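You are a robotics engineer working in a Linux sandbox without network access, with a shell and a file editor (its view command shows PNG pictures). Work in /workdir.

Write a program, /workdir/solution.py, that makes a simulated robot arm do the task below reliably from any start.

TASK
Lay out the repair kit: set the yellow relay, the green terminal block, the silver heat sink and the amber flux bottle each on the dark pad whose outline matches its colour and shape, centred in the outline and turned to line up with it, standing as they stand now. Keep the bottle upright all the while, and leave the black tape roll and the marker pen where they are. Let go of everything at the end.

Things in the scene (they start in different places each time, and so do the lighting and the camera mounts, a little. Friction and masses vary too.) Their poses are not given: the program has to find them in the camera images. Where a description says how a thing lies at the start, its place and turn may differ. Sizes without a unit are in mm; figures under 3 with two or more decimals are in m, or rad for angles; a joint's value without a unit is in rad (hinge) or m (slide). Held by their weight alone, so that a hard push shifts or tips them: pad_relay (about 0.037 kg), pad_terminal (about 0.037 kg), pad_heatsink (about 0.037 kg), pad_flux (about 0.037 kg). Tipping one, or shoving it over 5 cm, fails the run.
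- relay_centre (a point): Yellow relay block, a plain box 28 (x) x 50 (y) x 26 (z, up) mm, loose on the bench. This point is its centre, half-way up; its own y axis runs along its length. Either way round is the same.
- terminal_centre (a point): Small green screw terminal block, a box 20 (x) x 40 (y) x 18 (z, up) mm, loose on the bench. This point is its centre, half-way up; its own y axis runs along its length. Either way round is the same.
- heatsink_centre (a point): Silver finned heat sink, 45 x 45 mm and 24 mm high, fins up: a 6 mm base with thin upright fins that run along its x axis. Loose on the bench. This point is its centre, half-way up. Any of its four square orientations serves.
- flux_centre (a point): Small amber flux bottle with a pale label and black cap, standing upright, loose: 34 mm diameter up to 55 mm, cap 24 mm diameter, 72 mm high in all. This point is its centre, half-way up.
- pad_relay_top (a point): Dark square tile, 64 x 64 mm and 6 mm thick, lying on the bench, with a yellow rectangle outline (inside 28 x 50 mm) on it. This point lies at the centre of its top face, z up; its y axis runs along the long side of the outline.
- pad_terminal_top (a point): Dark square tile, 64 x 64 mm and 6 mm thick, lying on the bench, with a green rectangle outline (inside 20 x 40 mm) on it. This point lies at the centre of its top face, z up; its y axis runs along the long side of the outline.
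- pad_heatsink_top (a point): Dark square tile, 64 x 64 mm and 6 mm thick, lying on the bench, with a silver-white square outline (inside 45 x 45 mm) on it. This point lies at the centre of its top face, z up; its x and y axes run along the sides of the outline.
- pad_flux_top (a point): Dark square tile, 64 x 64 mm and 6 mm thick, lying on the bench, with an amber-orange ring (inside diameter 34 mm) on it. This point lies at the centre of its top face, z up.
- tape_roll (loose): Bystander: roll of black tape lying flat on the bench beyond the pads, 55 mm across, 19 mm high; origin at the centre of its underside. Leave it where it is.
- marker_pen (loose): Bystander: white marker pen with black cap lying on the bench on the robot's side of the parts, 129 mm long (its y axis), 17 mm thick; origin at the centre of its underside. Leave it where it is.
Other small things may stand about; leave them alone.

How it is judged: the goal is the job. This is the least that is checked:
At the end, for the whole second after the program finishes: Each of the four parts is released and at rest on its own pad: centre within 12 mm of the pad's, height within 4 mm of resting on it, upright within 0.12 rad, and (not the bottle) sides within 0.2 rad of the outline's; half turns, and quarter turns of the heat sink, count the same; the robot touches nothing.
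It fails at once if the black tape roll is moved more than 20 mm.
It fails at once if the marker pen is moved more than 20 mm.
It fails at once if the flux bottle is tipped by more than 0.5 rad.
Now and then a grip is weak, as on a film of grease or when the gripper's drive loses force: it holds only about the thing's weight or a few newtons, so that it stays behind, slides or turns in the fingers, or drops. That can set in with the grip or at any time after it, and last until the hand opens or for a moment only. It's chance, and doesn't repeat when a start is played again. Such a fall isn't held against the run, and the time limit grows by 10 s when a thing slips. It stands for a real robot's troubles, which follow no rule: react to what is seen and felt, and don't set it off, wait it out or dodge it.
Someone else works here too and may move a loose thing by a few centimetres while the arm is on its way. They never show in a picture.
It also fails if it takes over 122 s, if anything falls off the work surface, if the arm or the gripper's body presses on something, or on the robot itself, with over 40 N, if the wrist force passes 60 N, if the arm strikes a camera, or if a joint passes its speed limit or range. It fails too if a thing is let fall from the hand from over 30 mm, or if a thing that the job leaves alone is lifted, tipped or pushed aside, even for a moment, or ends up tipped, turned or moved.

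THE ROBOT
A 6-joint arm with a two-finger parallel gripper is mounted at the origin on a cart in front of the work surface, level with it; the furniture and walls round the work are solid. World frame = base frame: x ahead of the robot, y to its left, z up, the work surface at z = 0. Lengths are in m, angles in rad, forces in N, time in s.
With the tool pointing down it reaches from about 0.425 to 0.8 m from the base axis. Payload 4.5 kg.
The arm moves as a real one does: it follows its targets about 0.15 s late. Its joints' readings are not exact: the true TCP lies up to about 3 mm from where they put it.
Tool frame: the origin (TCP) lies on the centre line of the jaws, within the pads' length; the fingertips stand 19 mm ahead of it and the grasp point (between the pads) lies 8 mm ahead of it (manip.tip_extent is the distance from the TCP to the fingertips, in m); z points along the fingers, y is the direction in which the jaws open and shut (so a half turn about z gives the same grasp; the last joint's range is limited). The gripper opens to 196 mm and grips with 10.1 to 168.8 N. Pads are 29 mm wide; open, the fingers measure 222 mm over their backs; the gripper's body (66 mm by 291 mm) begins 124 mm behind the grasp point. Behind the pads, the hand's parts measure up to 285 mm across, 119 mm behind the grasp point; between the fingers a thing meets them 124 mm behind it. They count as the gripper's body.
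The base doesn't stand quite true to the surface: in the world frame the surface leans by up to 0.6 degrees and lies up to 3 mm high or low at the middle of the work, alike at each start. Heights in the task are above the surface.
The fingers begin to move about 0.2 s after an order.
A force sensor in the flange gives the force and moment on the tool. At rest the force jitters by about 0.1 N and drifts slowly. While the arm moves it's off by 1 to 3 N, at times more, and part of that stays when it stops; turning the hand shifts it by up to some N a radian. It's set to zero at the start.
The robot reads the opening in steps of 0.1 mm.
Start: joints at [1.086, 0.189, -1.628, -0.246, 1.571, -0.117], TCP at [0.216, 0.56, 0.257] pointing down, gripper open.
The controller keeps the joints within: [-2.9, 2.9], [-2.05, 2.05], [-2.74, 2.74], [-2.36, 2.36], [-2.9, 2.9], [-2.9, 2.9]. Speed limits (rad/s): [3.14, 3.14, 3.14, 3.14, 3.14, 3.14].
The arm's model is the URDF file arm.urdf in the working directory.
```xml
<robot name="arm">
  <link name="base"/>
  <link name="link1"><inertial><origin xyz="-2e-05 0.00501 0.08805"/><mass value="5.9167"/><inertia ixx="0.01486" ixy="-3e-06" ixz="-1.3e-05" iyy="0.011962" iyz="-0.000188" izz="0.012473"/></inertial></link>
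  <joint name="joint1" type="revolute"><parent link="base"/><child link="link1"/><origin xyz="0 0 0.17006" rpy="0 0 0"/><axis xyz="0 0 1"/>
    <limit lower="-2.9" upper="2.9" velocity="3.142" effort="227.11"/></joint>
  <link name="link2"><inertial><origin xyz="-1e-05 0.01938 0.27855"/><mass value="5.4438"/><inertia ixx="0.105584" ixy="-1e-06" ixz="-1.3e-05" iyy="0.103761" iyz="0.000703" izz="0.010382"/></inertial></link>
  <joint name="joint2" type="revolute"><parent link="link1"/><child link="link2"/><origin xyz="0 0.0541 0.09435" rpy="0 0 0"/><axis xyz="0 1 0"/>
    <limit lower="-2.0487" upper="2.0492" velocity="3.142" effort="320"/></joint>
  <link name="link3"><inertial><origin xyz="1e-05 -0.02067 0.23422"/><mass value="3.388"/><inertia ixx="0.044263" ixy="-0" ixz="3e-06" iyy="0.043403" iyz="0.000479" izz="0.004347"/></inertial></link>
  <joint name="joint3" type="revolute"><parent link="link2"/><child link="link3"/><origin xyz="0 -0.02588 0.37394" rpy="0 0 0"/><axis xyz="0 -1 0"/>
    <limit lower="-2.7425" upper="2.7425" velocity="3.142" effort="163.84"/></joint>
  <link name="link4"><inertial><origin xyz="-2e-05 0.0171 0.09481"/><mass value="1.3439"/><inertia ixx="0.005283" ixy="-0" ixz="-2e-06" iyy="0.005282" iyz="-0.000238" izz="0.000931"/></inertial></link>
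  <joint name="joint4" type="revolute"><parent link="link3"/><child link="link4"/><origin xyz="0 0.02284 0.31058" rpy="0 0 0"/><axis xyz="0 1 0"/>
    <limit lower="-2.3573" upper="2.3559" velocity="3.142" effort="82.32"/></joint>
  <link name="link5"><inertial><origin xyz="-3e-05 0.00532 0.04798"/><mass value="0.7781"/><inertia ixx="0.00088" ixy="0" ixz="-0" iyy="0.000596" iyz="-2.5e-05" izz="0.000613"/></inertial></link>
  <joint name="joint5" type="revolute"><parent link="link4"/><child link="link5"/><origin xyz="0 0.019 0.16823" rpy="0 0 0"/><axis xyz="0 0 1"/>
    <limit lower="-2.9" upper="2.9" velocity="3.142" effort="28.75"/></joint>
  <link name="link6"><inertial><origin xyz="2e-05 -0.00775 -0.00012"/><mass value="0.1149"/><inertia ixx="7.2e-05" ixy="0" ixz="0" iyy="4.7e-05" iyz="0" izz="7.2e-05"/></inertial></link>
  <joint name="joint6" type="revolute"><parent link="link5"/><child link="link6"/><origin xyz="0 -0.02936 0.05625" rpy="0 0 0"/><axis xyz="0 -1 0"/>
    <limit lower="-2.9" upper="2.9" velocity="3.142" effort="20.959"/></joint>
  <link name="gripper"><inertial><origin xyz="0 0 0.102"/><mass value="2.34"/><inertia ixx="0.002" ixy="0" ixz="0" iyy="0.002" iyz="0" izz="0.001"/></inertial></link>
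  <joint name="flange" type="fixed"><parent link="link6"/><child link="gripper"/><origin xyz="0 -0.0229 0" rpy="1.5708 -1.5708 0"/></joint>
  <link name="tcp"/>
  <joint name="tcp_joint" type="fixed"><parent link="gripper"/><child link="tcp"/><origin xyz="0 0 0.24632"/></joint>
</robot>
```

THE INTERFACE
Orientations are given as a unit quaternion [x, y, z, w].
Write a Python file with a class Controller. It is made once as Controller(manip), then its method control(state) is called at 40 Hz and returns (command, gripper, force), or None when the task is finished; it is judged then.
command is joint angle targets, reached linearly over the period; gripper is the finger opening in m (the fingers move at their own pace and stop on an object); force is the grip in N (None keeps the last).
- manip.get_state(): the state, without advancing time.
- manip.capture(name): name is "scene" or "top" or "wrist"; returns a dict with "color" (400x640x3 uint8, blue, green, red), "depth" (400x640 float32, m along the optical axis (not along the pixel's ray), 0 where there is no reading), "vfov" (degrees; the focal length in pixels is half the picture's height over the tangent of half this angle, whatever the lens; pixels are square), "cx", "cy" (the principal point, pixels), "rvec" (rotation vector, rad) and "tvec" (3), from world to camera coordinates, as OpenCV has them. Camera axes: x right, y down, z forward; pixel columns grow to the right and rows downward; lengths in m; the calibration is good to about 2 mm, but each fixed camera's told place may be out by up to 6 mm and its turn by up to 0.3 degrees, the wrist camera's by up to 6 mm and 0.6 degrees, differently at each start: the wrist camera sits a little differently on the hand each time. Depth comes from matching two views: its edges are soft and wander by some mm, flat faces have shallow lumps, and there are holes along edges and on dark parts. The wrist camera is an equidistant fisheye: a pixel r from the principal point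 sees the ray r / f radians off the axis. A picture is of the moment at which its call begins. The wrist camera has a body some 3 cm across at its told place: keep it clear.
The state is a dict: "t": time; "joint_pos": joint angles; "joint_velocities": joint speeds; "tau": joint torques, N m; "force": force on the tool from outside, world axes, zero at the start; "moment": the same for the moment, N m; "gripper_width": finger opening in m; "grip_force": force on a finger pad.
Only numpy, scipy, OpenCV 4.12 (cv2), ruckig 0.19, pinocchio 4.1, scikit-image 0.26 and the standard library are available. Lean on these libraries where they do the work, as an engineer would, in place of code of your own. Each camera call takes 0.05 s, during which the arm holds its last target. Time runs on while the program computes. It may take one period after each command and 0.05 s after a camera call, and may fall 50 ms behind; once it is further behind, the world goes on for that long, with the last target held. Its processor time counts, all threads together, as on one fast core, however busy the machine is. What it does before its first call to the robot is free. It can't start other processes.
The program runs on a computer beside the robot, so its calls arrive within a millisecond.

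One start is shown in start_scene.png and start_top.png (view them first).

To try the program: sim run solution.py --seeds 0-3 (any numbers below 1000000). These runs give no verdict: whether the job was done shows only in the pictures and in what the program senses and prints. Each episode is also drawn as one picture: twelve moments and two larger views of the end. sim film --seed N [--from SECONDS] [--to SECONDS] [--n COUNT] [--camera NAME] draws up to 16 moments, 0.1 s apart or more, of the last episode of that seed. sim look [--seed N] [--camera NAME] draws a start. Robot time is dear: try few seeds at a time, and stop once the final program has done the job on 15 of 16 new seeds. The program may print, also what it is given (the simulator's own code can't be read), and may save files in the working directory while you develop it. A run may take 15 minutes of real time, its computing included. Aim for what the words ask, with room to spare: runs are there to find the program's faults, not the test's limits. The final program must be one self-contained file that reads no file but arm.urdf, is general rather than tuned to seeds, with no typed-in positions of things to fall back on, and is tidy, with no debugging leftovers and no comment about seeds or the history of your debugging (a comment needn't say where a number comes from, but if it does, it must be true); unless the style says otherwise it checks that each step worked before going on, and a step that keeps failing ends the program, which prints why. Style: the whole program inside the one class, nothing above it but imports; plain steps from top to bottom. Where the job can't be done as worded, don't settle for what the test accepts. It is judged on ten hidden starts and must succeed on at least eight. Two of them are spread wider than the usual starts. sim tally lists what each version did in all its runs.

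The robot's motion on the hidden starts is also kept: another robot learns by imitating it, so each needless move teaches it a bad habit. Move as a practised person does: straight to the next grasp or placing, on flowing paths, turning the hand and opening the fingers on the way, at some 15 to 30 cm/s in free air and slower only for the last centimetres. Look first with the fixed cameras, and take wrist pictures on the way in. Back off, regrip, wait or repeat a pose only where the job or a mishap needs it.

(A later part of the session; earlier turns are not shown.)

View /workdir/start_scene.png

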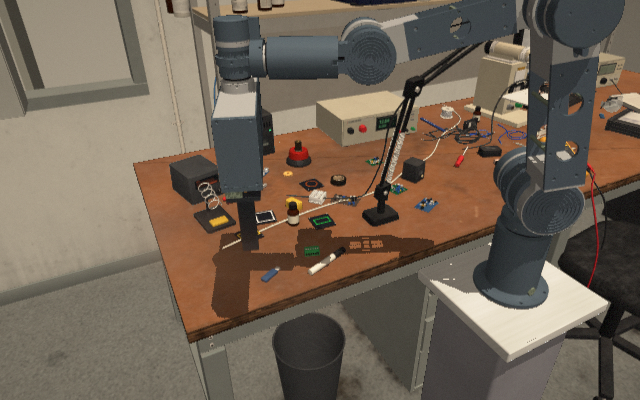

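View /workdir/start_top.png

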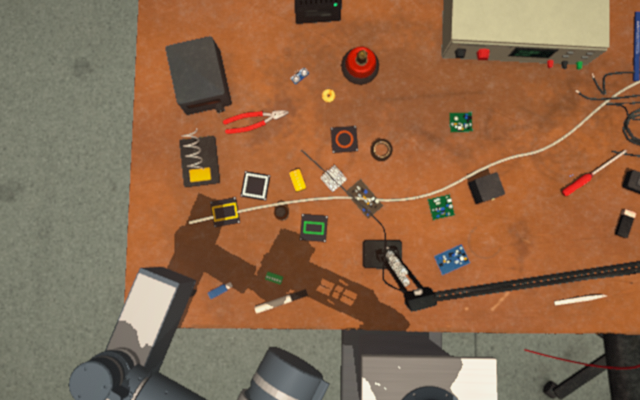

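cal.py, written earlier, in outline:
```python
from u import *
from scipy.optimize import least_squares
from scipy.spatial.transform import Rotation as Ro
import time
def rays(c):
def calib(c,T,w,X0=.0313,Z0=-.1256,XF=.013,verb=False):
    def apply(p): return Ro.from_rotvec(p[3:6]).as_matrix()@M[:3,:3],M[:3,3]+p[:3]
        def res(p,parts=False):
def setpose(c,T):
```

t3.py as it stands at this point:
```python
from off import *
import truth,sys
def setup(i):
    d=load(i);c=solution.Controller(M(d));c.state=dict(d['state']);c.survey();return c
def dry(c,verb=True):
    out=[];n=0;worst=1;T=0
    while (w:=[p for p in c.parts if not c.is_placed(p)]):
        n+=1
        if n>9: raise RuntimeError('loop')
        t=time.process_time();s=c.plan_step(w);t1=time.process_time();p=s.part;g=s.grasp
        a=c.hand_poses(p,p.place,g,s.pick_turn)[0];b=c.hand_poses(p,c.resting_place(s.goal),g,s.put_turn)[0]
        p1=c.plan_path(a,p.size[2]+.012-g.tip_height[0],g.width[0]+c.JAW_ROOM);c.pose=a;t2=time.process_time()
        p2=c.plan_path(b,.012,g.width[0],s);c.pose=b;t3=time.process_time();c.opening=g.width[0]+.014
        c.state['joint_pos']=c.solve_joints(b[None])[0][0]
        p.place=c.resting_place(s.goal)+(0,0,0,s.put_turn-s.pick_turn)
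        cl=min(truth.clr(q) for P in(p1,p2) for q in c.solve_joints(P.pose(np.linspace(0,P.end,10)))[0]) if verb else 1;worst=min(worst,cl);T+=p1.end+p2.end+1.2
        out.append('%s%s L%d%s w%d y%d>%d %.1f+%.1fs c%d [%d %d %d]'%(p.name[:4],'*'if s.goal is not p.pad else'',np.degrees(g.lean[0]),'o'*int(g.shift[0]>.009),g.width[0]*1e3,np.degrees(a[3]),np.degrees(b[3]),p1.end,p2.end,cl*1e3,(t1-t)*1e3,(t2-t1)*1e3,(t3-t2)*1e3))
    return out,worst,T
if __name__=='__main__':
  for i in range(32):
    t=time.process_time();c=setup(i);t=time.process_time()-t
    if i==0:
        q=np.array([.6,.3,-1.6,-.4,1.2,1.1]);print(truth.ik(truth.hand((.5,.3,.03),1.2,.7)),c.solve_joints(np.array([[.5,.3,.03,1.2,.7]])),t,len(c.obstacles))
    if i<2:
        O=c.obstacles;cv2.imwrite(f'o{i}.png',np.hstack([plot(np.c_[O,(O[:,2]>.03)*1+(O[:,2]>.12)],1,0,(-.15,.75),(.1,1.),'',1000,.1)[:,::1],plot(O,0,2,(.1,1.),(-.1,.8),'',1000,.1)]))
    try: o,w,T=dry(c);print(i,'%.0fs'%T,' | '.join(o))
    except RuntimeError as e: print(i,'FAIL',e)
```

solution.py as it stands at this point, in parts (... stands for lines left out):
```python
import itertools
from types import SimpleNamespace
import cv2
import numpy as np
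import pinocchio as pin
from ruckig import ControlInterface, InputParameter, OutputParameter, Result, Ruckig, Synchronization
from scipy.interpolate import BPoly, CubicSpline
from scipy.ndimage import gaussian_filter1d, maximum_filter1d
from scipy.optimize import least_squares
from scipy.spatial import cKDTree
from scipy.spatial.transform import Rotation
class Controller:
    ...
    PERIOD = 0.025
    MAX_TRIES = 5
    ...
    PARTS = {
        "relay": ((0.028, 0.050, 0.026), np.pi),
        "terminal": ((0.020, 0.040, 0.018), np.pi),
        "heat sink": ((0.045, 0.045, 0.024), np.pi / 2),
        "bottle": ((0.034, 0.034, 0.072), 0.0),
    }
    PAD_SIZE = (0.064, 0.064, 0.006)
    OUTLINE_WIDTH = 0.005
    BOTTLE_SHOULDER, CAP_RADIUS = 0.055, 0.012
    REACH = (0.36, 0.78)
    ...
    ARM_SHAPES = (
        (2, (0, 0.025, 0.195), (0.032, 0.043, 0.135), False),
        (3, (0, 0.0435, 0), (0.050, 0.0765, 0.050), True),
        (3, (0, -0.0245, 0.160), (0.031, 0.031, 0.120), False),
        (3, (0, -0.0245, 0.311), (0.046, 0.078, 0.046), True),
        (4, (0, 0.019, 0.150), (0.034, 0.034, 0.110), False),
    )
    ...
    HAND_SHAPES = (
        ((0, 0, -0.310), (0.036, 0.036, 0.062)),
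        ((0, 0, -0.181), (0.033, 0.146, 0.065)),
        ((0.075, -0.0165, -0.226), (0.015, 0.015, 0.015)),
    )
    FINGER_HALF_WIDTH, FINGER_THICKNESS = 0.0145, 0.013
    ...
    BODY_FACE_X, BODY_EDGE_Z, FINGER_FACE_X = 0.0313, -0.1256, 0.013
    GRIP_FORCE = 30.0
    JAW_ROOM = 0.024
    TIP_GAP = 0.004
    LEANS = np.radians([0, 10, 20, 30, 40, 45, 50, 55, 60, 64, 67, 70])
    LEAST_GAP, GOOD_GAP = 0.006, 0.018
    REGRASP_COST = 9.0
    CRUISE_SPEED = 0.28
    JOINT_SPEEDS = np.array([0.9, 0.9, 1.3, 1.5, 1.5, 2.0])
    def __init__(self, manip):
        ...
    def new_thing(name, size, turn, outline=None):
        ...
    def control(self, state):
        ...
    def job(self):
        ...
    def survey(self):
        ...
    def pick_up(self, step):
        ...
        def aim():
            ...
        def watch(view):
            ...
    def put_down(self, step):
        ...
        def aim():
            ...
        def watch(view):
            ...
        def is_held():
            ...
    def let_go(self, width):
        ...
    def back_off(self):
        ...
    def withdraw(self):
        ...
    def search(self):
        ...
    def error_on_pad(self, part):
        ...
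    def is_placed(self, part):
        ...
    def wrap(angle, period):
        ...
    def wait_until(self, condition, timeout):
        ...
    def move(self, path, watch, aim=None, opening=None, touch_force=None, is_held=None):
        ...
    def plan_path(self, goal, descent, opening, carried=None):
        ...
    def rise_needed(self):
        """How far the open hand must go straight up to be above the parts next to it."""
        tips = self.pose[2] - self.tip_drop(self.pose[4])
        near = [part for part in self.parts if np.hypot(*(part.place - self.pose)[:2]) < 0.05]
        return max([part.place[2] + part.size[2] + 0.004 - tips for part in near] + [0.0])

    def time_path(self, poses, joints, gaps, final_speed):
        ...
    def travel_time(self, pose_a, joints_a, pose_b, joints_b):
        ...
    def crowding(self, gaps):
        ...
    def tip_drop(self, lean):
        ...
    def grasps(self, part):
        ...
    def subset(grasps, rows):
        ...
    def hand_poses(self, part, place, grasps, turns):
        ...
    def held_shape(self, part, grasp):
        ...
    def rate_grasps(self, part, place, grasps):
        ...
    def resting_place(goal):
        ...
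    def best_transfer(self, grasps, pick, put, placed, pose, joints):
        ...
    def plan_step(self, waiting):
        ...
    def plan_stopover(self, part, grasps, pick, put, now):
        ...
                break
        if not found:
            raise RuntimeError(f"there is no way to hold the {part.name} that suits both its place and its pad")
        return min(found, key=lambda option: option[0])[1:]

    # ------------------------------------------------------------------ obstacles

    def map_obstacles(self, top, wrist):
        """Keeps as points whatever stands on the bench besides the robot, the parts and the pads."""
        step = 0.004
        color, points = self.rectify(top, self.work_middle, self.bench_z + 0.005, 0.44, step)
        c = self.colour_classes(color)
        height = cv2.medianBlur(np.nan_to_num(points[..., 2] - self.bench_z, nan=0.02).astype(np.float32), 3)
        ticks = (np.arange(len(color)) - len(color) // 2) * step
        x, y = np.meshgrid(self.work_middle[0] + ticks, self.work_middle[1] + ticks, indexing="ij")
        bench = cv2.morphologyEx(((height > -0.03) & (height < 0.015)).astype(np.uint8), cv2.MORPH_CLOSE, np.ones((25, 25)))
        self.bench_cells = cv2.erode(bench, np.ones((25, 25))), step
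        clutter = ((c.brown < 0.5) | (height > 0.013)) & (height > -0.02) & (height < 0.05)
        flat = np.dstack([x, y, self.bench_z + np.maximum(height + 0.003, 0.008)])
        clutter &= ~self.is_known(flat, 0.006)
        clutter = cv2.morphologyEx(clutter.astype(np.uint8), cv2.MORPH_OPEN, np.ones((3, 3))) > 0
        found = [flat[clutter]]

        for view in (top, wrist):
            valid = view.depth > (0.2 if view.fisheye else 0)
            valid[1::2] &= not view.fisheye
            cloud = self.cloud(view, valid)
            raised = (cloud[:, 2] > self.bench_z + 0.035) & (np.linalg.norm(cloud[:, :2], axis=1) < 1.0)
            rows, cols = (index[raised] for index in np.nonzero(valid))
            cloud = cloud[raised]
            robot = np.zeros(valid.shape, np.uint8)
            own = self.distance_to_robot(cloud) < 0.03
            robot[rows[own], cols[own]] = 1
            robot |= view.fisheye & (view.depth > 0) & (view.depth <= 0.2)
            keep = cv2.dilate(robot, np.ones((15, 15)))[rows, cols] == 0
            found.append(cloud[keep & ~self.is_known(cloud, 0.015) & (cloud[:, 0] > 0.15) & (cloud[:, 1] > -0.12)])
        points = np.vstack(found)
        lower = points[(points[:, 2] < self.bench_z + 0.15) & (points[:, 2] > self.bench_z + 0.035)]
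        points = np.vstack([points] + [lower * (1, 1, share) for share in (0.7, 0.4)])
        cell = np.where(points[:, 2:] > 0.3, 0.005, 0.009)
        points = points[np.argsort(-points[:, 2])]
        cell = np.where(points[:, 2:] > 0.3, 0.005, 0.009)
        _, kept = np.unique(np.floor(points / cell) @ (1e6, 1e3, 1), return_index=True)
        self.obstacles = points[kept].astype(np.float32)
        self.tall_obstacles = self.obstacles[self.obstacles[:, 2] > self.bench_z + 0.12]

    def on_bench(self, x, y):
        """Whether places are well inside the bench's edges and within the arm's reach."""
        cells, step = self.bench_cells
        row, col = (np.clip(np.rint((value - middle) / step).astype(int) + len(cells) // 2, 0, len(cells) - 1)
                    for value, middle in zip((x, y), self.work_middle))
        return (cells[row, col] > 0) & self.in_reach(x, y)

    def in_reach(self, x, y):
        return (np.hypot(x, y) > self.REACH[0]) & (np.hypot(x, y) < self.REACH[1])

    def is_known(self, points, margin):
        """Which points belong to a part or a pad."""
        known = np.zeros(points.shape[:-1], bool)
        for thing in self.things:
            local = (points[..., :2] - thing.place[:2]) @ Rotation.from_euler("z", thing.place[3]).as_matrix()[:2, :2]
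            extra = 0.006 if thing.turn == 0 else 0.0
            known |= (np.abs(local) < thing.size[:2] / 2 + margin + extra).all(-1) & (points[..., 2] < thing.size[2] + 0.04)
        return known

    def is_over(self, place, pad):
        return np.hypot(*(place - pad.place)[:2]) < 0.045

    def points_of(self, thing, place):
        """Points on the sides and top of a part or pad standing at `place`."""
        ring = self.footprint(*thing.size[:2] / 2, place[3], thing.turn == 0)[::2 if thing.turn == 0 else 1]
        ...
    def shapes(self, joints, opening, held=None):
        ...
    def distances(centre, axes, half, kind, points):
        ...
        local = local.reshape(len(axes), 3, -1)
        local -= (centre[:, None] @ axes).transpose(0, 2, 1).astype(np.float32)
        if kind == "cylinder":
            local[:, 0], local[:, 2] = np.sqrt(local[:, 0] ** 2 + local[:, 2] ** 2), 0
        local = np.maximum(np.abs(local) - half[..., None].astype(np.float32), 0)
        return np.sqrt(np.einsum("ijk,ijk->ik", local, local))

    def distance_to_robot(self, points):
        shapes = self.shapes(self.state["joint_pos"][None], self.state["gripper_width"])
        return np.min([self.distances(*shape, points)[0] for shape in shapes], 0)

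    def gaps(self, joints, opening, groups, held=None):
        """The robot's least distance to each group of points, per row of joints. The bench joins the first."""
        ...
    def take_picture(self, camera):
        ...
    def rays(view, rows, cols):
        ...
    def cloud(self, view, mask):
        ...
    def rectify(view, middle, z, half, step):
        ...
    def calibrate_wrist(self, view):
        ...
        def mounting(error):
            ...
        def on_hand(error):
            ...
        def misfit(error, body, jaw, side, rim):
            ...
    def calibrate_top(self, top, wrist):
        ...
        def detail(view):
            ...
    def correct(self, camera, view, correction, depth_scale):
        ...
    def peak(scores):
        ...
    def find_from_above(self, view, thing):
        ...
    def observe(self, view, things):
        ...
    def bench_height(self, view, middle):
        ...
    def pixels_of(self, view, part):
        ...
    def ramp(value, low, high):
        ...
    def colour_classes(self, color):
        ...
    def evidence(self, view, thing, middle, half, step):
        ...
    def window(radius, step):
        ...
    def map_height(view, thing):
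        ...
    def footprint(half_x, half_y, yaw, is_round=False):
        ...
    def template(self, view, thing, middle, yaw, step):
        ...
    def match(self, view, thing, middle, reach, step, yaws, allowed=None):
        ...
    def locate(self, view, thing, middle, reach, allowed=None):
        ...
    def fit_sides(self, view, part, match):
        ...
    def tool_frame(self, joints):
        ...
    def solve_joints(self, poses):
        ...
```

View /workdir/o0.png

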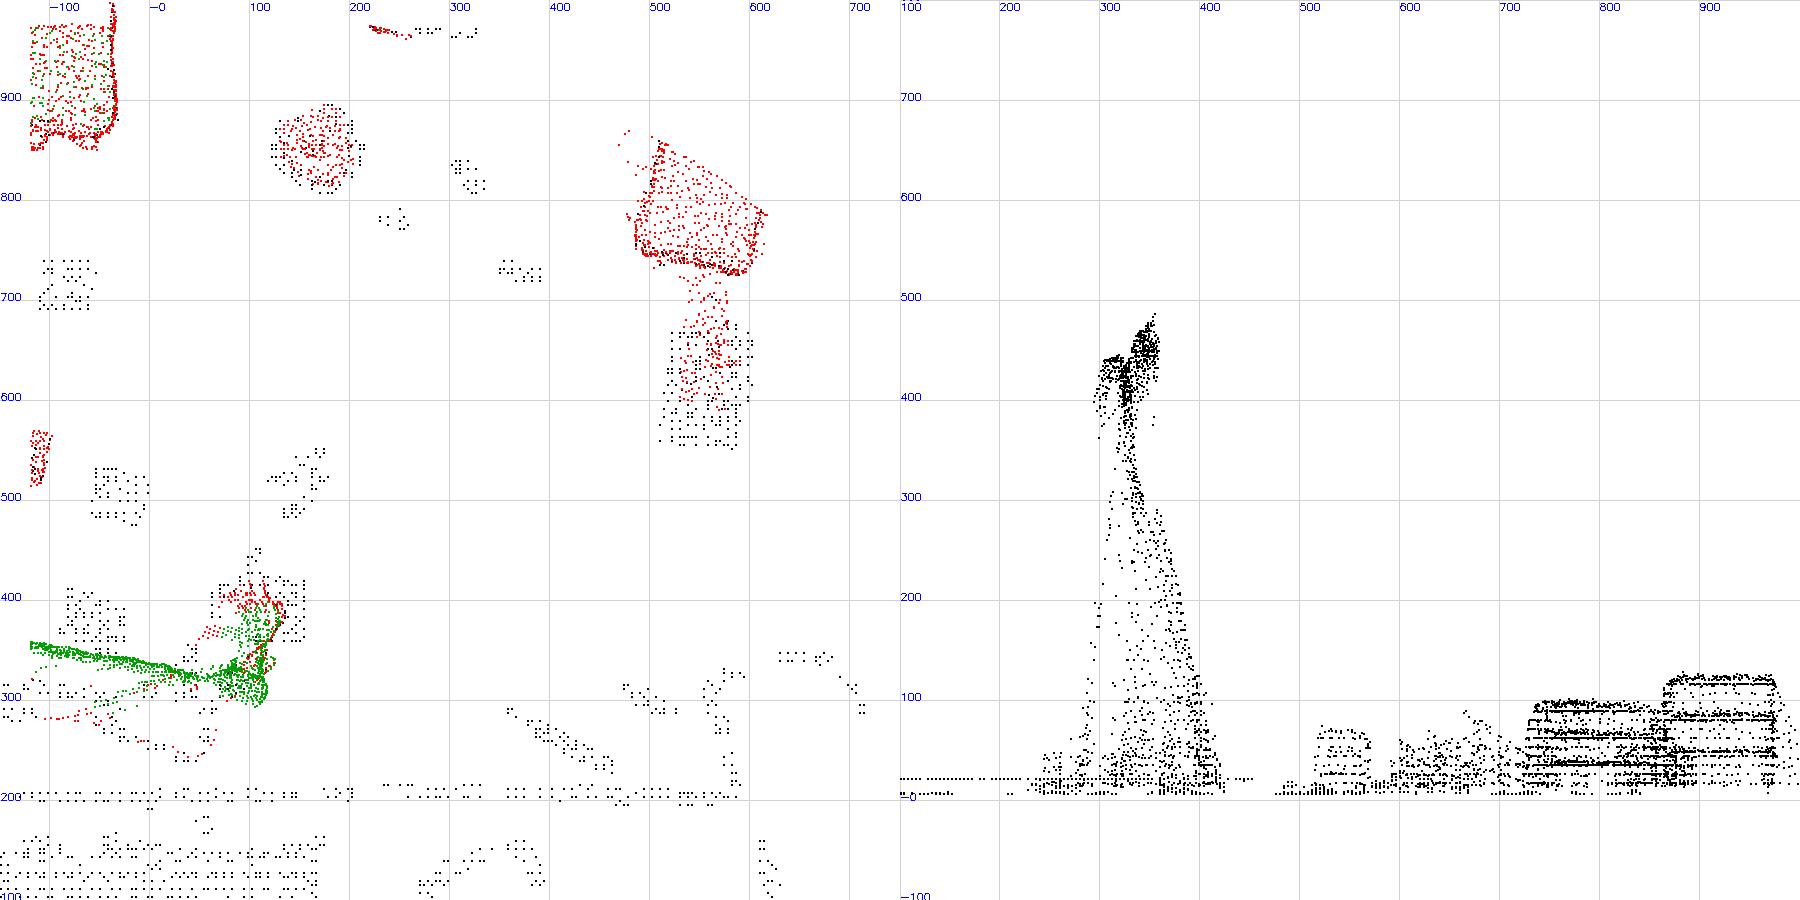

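```bash
cd /workdir; export OMP_NUM_THREADS=1 OPENBLAS_NUM_THREADS=1; python3 - <<'E'
s=open('solution.py').read()
s=s.replace("np.hypot(*(part.place - self.pose)[:2])","np.hypot(*(part.place[:2] - self.pose[:2]))")
a=s.index("    def map_obstacles");b=s.index("    def on_bench")
s=s[:a]+'''    def map_obstacles(self, top, wrist):
        """Keeps as points whatever stands on the bench besides the robot, the parts and the pads."""
        half, step = 0.44, 0.004
        color, seen = self.rectify(top, self.work_middle, self.bench_z + 0.005, half, step)
        ticks = (np.arange(len(color)) - len(color) // 2) * step
        cells = self.work_middle + np.dstack(np.meshgrid(ticks, ticks, indexing="ij"))
        height = cv2.medianBlur(np.nan_to_num(seen[..., 2] - self.bench_z).astype(np.float32), 3)
        beside_bench = cv2.morphologyEx((height < -0.04).astype(np.uint8), cv2.MORPH_OPEN, np.ones((3, 3)))
        self.bench_cells = 1 - cv2.dilate(beside_bench, np.ones(self.window(0.07, step))), step

        # Low things show better in colour than in depth. Loose wires are too thin to count.
        c = self.colour_classes(color)
        dark = cv2.blur(c.light, self.window(0.03, step)) - c.light > 0.6
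        clutter = ((c.brown < 0.5) | dark | (height > 0.012)) & ~self.is_known(cells, 0.007)
        clutter = cv2.morphologyEx(clutter.astype(np.uint8), cv2.MORPH_OPEN, np.ones((3, 3)))
        clutter &= 1 - cv2.dilate((np.abs(height) > 0.13).astype(np.uint8), np.ones(self.window(0.02, step)))
        relief = clutter * np.clip(1.3 * cv2.dilate(height, np.ones((3, 3))), 0.008, 0.03)

        cloud = np.vstack([self.raised_points(view) for view in (top, wrist)])
        cloud = cloud[(np.abs(cloud[:, :2] - self.work_middle) < half).all(1)]
        is_tall = cloud[:, 2] > self.bench_z + 0.13
        tall, middling = cloud[is_tall], cloud[~is_tall & ~self.is_known(cloud[:, :2], 0.015)]
        _, kept = np.unique(np.floor(tall / 0.005) @ (1e6, 1e3, 1), return_index=True)
        self.tall_obstacles = tall[kept]

        # Depth makes thin things look too low, so they are given the height of their highest neighbour.
        standing = np.zeros_like(height)
        rows, cols = np.rint((middling[:, :2] - cells[0, 0]) / step).astype(int).T
        np.maximum.at(standing, (rows, cols), middling[:, 2] - self.bench_z)
        solid = cv2.dilate(standing, np.ones((3, 3))) > 0
        relief = np.maximum(relief, solid * (cv2.dilate(standing, np.ones(self.window(0.06, step))) + 0.012))
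        relief, cells = cv2.dilate(relief, np.ones((2, 2)))[1::2, 1::2], cells[1::2, 1::2] - step / 2
        rim = relief > cv2.erode(relief, np.ones((3, 3))) + 0.03
        layers = [np.c_[cells[where], self.bench_z + share * relief[where]]
                  for where, share in ((relief > 0, 1.0), (rim, 0.75), (rim, 0.5), (rim, 0.25))]
        self.obstacles = np.vstack([self.tall_obstacles] + layers)

    def raised_points(self, view):
        """The points of a picture that are well above the bench and are not the robot."""
        hand = view.fisheye & (view.depth > 0) & (view.depth < 0.28)
        rows, cols = np.nonzero((view.depth > 0) & ~hand)
        cloud = self.cloud(view, (view.depth > 0) & ~hand)
        raised = cloud[:, 2] > self.bench_z + 0.035
        rows, cols, cloud = rows[raised], cols[raised], cloud[raised]
        robot = hand.astype(np.uint8)
        shapes = self.shapes(view.joints[None], view.opening)
        robot[rows, cols] = np.min([self.distances(*shape, cloud)[0] for shape in shapes], 0) < 0.03
        beyond_base = np.hypot(*cloud[:, :2].T) > 0.15
        return cloud[(cv2.dilate(robot, np.ones((15, 15)))[rows, cols] == 0) & beyond_base]

'''+s[b:]
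a=s.index("    def is_known");b=s.index("    def is_over")
s=s[:a]+'''    def is_known(self, places, margin):
        """Which places on the bench are taken by a part or a pad."""
        known = np.zeros(places.shape[:-1], bool)
        for thing in self.things:
            local = (places - thing.place[:2]) @ Rotation.from_euler("z", thing.place[3]).as_matrix()[:2, :2]
            known |= (np.abs(local) < thing.size[:2] / 2 + margin + (0 if thing.turn else 0.006)).all(-1)
        return known

'''+s[b:]
a=s.index("    def distance_to_robot");b=s.index("    def gaps")
s=s[:a]+s[b:]
open('solution.py','w').write(s)
s=open('t3.py').read()
s=s.replace("O=c.obstacles;","""O=c.obstacles
        from cal import cloud as cl
        w=[d for d in stream('data/dev2.pkl') if d[0]=='over'][0][2]['wrist'];w2=[d for d in stream('data/dev2.pkl') if d[0]=='term'][0][2]['wrist'];P=np.vstack([cl(w,1)[w['depth']>0] for w in(w,w2)]);P=P[(P[:,1]>.5)&(P[:,0]>.55)&(P[:,2]>.02)&(P[:,2]<.2)&(P[:,1]<.7)]+(0,0,0)
        S=np.vstack([np.c_[P[:,:2],P[:,2]+.5,np.ones(len(P))],np.c_[O+(0,0,.5),np.zeros(len(O))][(O[:,1]>.5)&(O[:,0]>.5)],np.c_[O,np.zeros(len(O))]])
        """).replace("plot(O,0,2","plot(S,0,2")
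open('t3.py','w').write(s)
E
python3 t3.py
```

View /workdir/o0.png

```text
[ 0.6052  0.8275 -1.1775  0.1749  1.2015 -0.4775] (array([[ 0.6052,  0.8275, -1.1775,  0.1749,  1.2015, -0.4775]]), array([ True])) 0.299199965 4899
0 16s heat L45 w45 y46>96 1.5+2.2s c13 [91 4 4] | bott L29 w34 y75>89 1.5+1.3s c11 [73 4 3] | rela L29 w28 y49>101 1.4+1.4s c11 [24 3 3] | term L10 w20 y92>94 1.0+1.2s c59 [10 3 3]
1 18s heat L10 w45 y95>90 1.5+2.2s c15 [83 3 11] | term L20 w20 y112>87 1.5+1.3s c5 [68 16 32] | bott L20 w34 y59>30 1.2+2.0s c11 [51 6 7] | rela L40 w28 y6>101 1.4+1.8s c10 [15 3 6]
2 18s term L20 w20 y14>76 1.5+1.9s c11 [80 4 6] | bott L0 w34 y59>74 2.1+2.3s c10 [67 11 55] | rela L29 w28 y43>77 1.3+1.4s c24 [26 3 3] | heat L40 w45 y76>79 1.0+1.5s c12 [14 3 3]
3 15s bott L10 w34 y59>59 1.5+1.3s c54 [65 3 3] | term L29 w20 y82>80 1.3+1.3s c11 [39 3 8] | heat L40 w45 y119>90 1.0+1.9s c19 [25 3 6] | rela L10 w28 y112>92 1.1+1.3s c14 [12 3 3]
4 17s term L29 w20 y0>80 1.6+1.4s c16 [78 4 3] | bott L29 w34 y74>119 1.3+1.9s c10 [60 3 6] | rela L20 w50 y103>167 1.1+2.0s c16 [24 3 12] | heat L50 w45 y151>89 1.1+2.3s c13 [13 3 10]
5 17s bott L20 w34 y75>90 1.5+1.9s c13 [67 3 6] | rela L10 w28 y77>80 1.2+1.6s c13 [34 6 4] | term L10 w20 y63>80 0.9+1.2s c55 [24 3 3] | heat L45 w45 y62>88 1.4+2.0s c8 [13 3 3]
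6 17s heat L40 w45 y43>100 1.6+2.3s c11 [73 4 11] | bott L20 w34 y90>119 1.5+1.7s c11 [56 3 5] | rela L29 w28 y123>86 1.3+1.6s c14 [26 5 3] | term L29 w40 y38>-4 1.0+1.8s c5 [12 3 6]
7 17s heat L0 w45 y60>78 1.6+2.0s c19 [82 4 32] | rela L10 w28 y93>90 1.2+1.8s c13 [66 3 7] | bott L29 w34 y74>90 1.4+1.3s c13 [54 4 3] | term L59o w20 y120>87 1.3+1.8s c1 [15 6 4]
8 18s rela L10 w28 y142>97 1.8+1.3s c33 [82 4 4] | heat L59 w45 y95>83 1.5+2.3s c12 [63 4 4] | bott L45 w34 y59>119 1.8+2.0s c4 [51 4 7] | term L29 w20 y25>86 1.6+1.3s c13 [16 3 3]
9 22s rela L10 w28 y95>97 1.7+1.5s c22 [83 4 4] | heat* L20 w45 y62>77 1.2+1.0s c25 [126 3 3] | heat L55 w45 y77>77 1.4+1.7s c10 [66 4 4] | bott L45 w34 y45>90 1.7+1.8s c10 [53 4 4] | term L20 w20 y122>101 2.1+1.9s c13 [16 15 26]
10 17s heat L0 w45 y61>85 1.6+1.3s c14 [82 4 4] | rela L20 w28 y52>80 1.0+1.4s c14 [67 4 4] | term L45 w20 y-13>98 1.3+1.8s c11 [54 4 4] | bott L40 w34 y90>105 1.6+2.1s c18 [32 3 6]
11 17s rela L29 w28 y33>77 1.7+1.6s c29 [89 4 6] | bott L50 w34 y90>104 1.2+1.8s c16 [73 4 6] | heat L20 w45 y105>89 1.6+1.4s c16 [28 4 3] | term L0 w20 y151>77 1.3+1.4s c33 [11 6 4]
12 17s term L0 w40 y21>-10 1.7+1.9s c6 [80 3 6] | rela L40 w28 y114>80 1.6+1.6s c41 [59 3 6] | heat L20 w45 y53>0 1.0+1.7s c5 [47 4 4] | bott L20 w34 y29>60 1.3+1.2s c5 [37 4 3]
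13 18s bott L20 w34 y45>45 1.7+2.4s c13 [84 3 11] | heat L29 w45 y69>-6 1.5+1.8s c14 [43 7 6] | term L29 w20 y17>88 1.1+1.4s c32 [31 6 4] | rela L40 w28 y36>102 1.1+1.7s c19 [16 4 3]
14 17s rela L10 w28 y77>100 1.6+1.8s c29 [88 4 8] | heat L0 w45 y72>77 1.0+1.3s c19 [71 4 4] | bott L20 w34 y45>44 1.4+1.9s c14 [60 4 4] | term L40 w20 y120>100 1.5+1.4s c14 [16 4 4]
15 16s term L20 w40 y68>10 1.7+1.9s c11 [75 4 8] | heat L20 w45 y39>91 1.2+1.4s c4 [52 4 4] | bott L10 w34 y74>89 1.2+1.2s c73 [40 3 2] | rela L20 w28 y133>80 1.4+1.7s c14 [12 6 3]
16 19s rela L20 w50 y65>-4 1.7+2.3s c8 [87 4 12] | bott L40 w34 y59>135 1.5+1.9s c9 [72 4 9] | heat L20 w45 y133>95 1.5+1.6s c6 [28 15 3] | term L50 w20 y147>99 1.2+2.3s c12 [13 3 7]
17 22s heat L10 w45 y22>3 1.9+1.4s c9 [86 3 3] | term L29 w20 y-28>93 1.2+2.1s c5 [74 7 4] | bott L29 w34 y74>105 1.2+1.4s c5 [61 7 3] | rela* L40 w50 y96>25 1.4+1.3s c13 [172 3 3] | rela L64 w28 y115>86 1.5+2.1s c13 [16 7 10]
18 24s heat L29 w45 y107>96 2.0+2.2s c16 [79 4 12] | bott L29 w34 y74>119 1.3+1.7s c14 [59 4 4] | rela L0 w28 y162>76 1.4+1.7s c8 [22 6 3] | term* L0 w20 y-1>-58 1.2+1.3s c38 [85 3 3] | term L64 w20 y121>92 2.6+2.5s c13 [14 4 12]
19 17s term L20 w20 y128>91 1.5+1.8s c40 [81 4 10] | rela L20 w50 y75>-13 1.0+2.0s c15 [59 4 10] | bott L0 w34 y0>-15 1.4+1.6s c15 [49 4 3] | heat L29 w45 y61>88 1.6+1.6s c10 [15 4 4]
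20 17s term L10 w20 y-10>106 1.5+2.1s c6 [86 4 31] | bott L29 w34 y90>120 1.4+1.6s c6 [74 4 7] | heat L29 w45 y110>83 1.1+1.5s c13 [36 4 4] | rela L55 w28 y130>90 1.5+1.8s c10 [19 4 4]
21 19s term L59 w20 y129>78 1.7+2.2s c7 [78 4 8] | rela L45 w28 y30>77 1.5+1.6s c7 [60 6 4] | heat L20 w45 y136>184 1.9+1.6s c9 [43 4 3] | bott L0 w34 y179>149 1.7+1.7s c9 [29 3 3]
22 17s term L0 w20 y121>99 1.5+1.4s c36 [81 4 3] | rela L29 w50 y119>4 1.7+2.3s c33 [61 3 7] | heat L20 w45 y57>77 1.2+1.5s c33 [46 4 3] | bott L20 w34 y59>45 1.2+1.5s c8 [35 3 3]
23 18s bott L0 w34 y44>45 1.7+1.8s c7 [81 4 49] | rela L40 w50 y48>-11 1.6+1.4s c10 [43 4 4] | heat L29 w45 y-1>85 1.1+1.8s c6 [29 4 7] | term L40 w20 y41>82 1.2+2.2s c15 [14 3 7]
24 FAIL there is no clear path for the arm
25 17s heat L29 w45 y21>101 1.7+2.4s c13 [81 4 11] | bott L20 w34 y74>75 1.2+1.5s c16 [65 7 4] | rela L20 w28 y24>86 1.2+1.4s c23 [31 3 3] | term L45 w20 y104>97 1.0+1.8s c0 [17 4 4]
26 19s term L0 w20 y81>80 2.1+2.4s c28 [86 10 64] | rela L20 w28 y96>95 1.0+1.8s c16 [62 3 6] | heat L20 w45 y108>85 1.3+1.3s c0 [47 11 3] | bott L20 w34 y60>45 1.3+2.4s c12 [35 3 12]
27 17s term L0 w20 y40>81 1.5+1.3s c64 [70 3 3] | bott L0 w34 y89>89 1.1+1.3s c14 [58 3 3] | heat L29 w45 y90>81 1.5+1.8s c18 [27 6 7] | rela L50 w28 y145>85 1.5+2.2s c16 [14 3 6]
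28 18s bott L20 w34 y74>29 1.8+2.3s c5 [88 4 61] | term L20 w20 y148>102 1.8+1.7s c-2 [44 16 7] | heat L10 w45 y19>9 1.3+1.3s c15 [31 4 4] | rela L45 w28 y3>76 1.6+1.6s c12 [15 4 36]
29 22s heat L10 w45 y70>93 1.5+1.7s c17 [84 3 6] | rela L29 w28 y128>84 1.0+1.7s c17 [66 4 9] | term* L55 w20 y131>116 1.2+1.4s c23 [158 3 3] | bott L50 w34 y120>105 1.2+2.1s c3 [46 5 6] | term L0 w20 y116>87 2.0+1.9s c-5 [13 81 26]
30 22s term L0 w20 y32>79 1.6+1.3s c15 [85 4 3] | heat L20 w45 y90>94 1.6+1.6s c24 [72 10 9] | rela* L0 w28 y34>93 1.6+1.2s c4 [125 110 3] | rela L64 w28 y93>93 1.7+2.2s c5 [51 3 7] | bott L40 w34 y74>89 1.7+1.6s c4 [35 3 3]
31 FAIL there is no clear path for the arm
```

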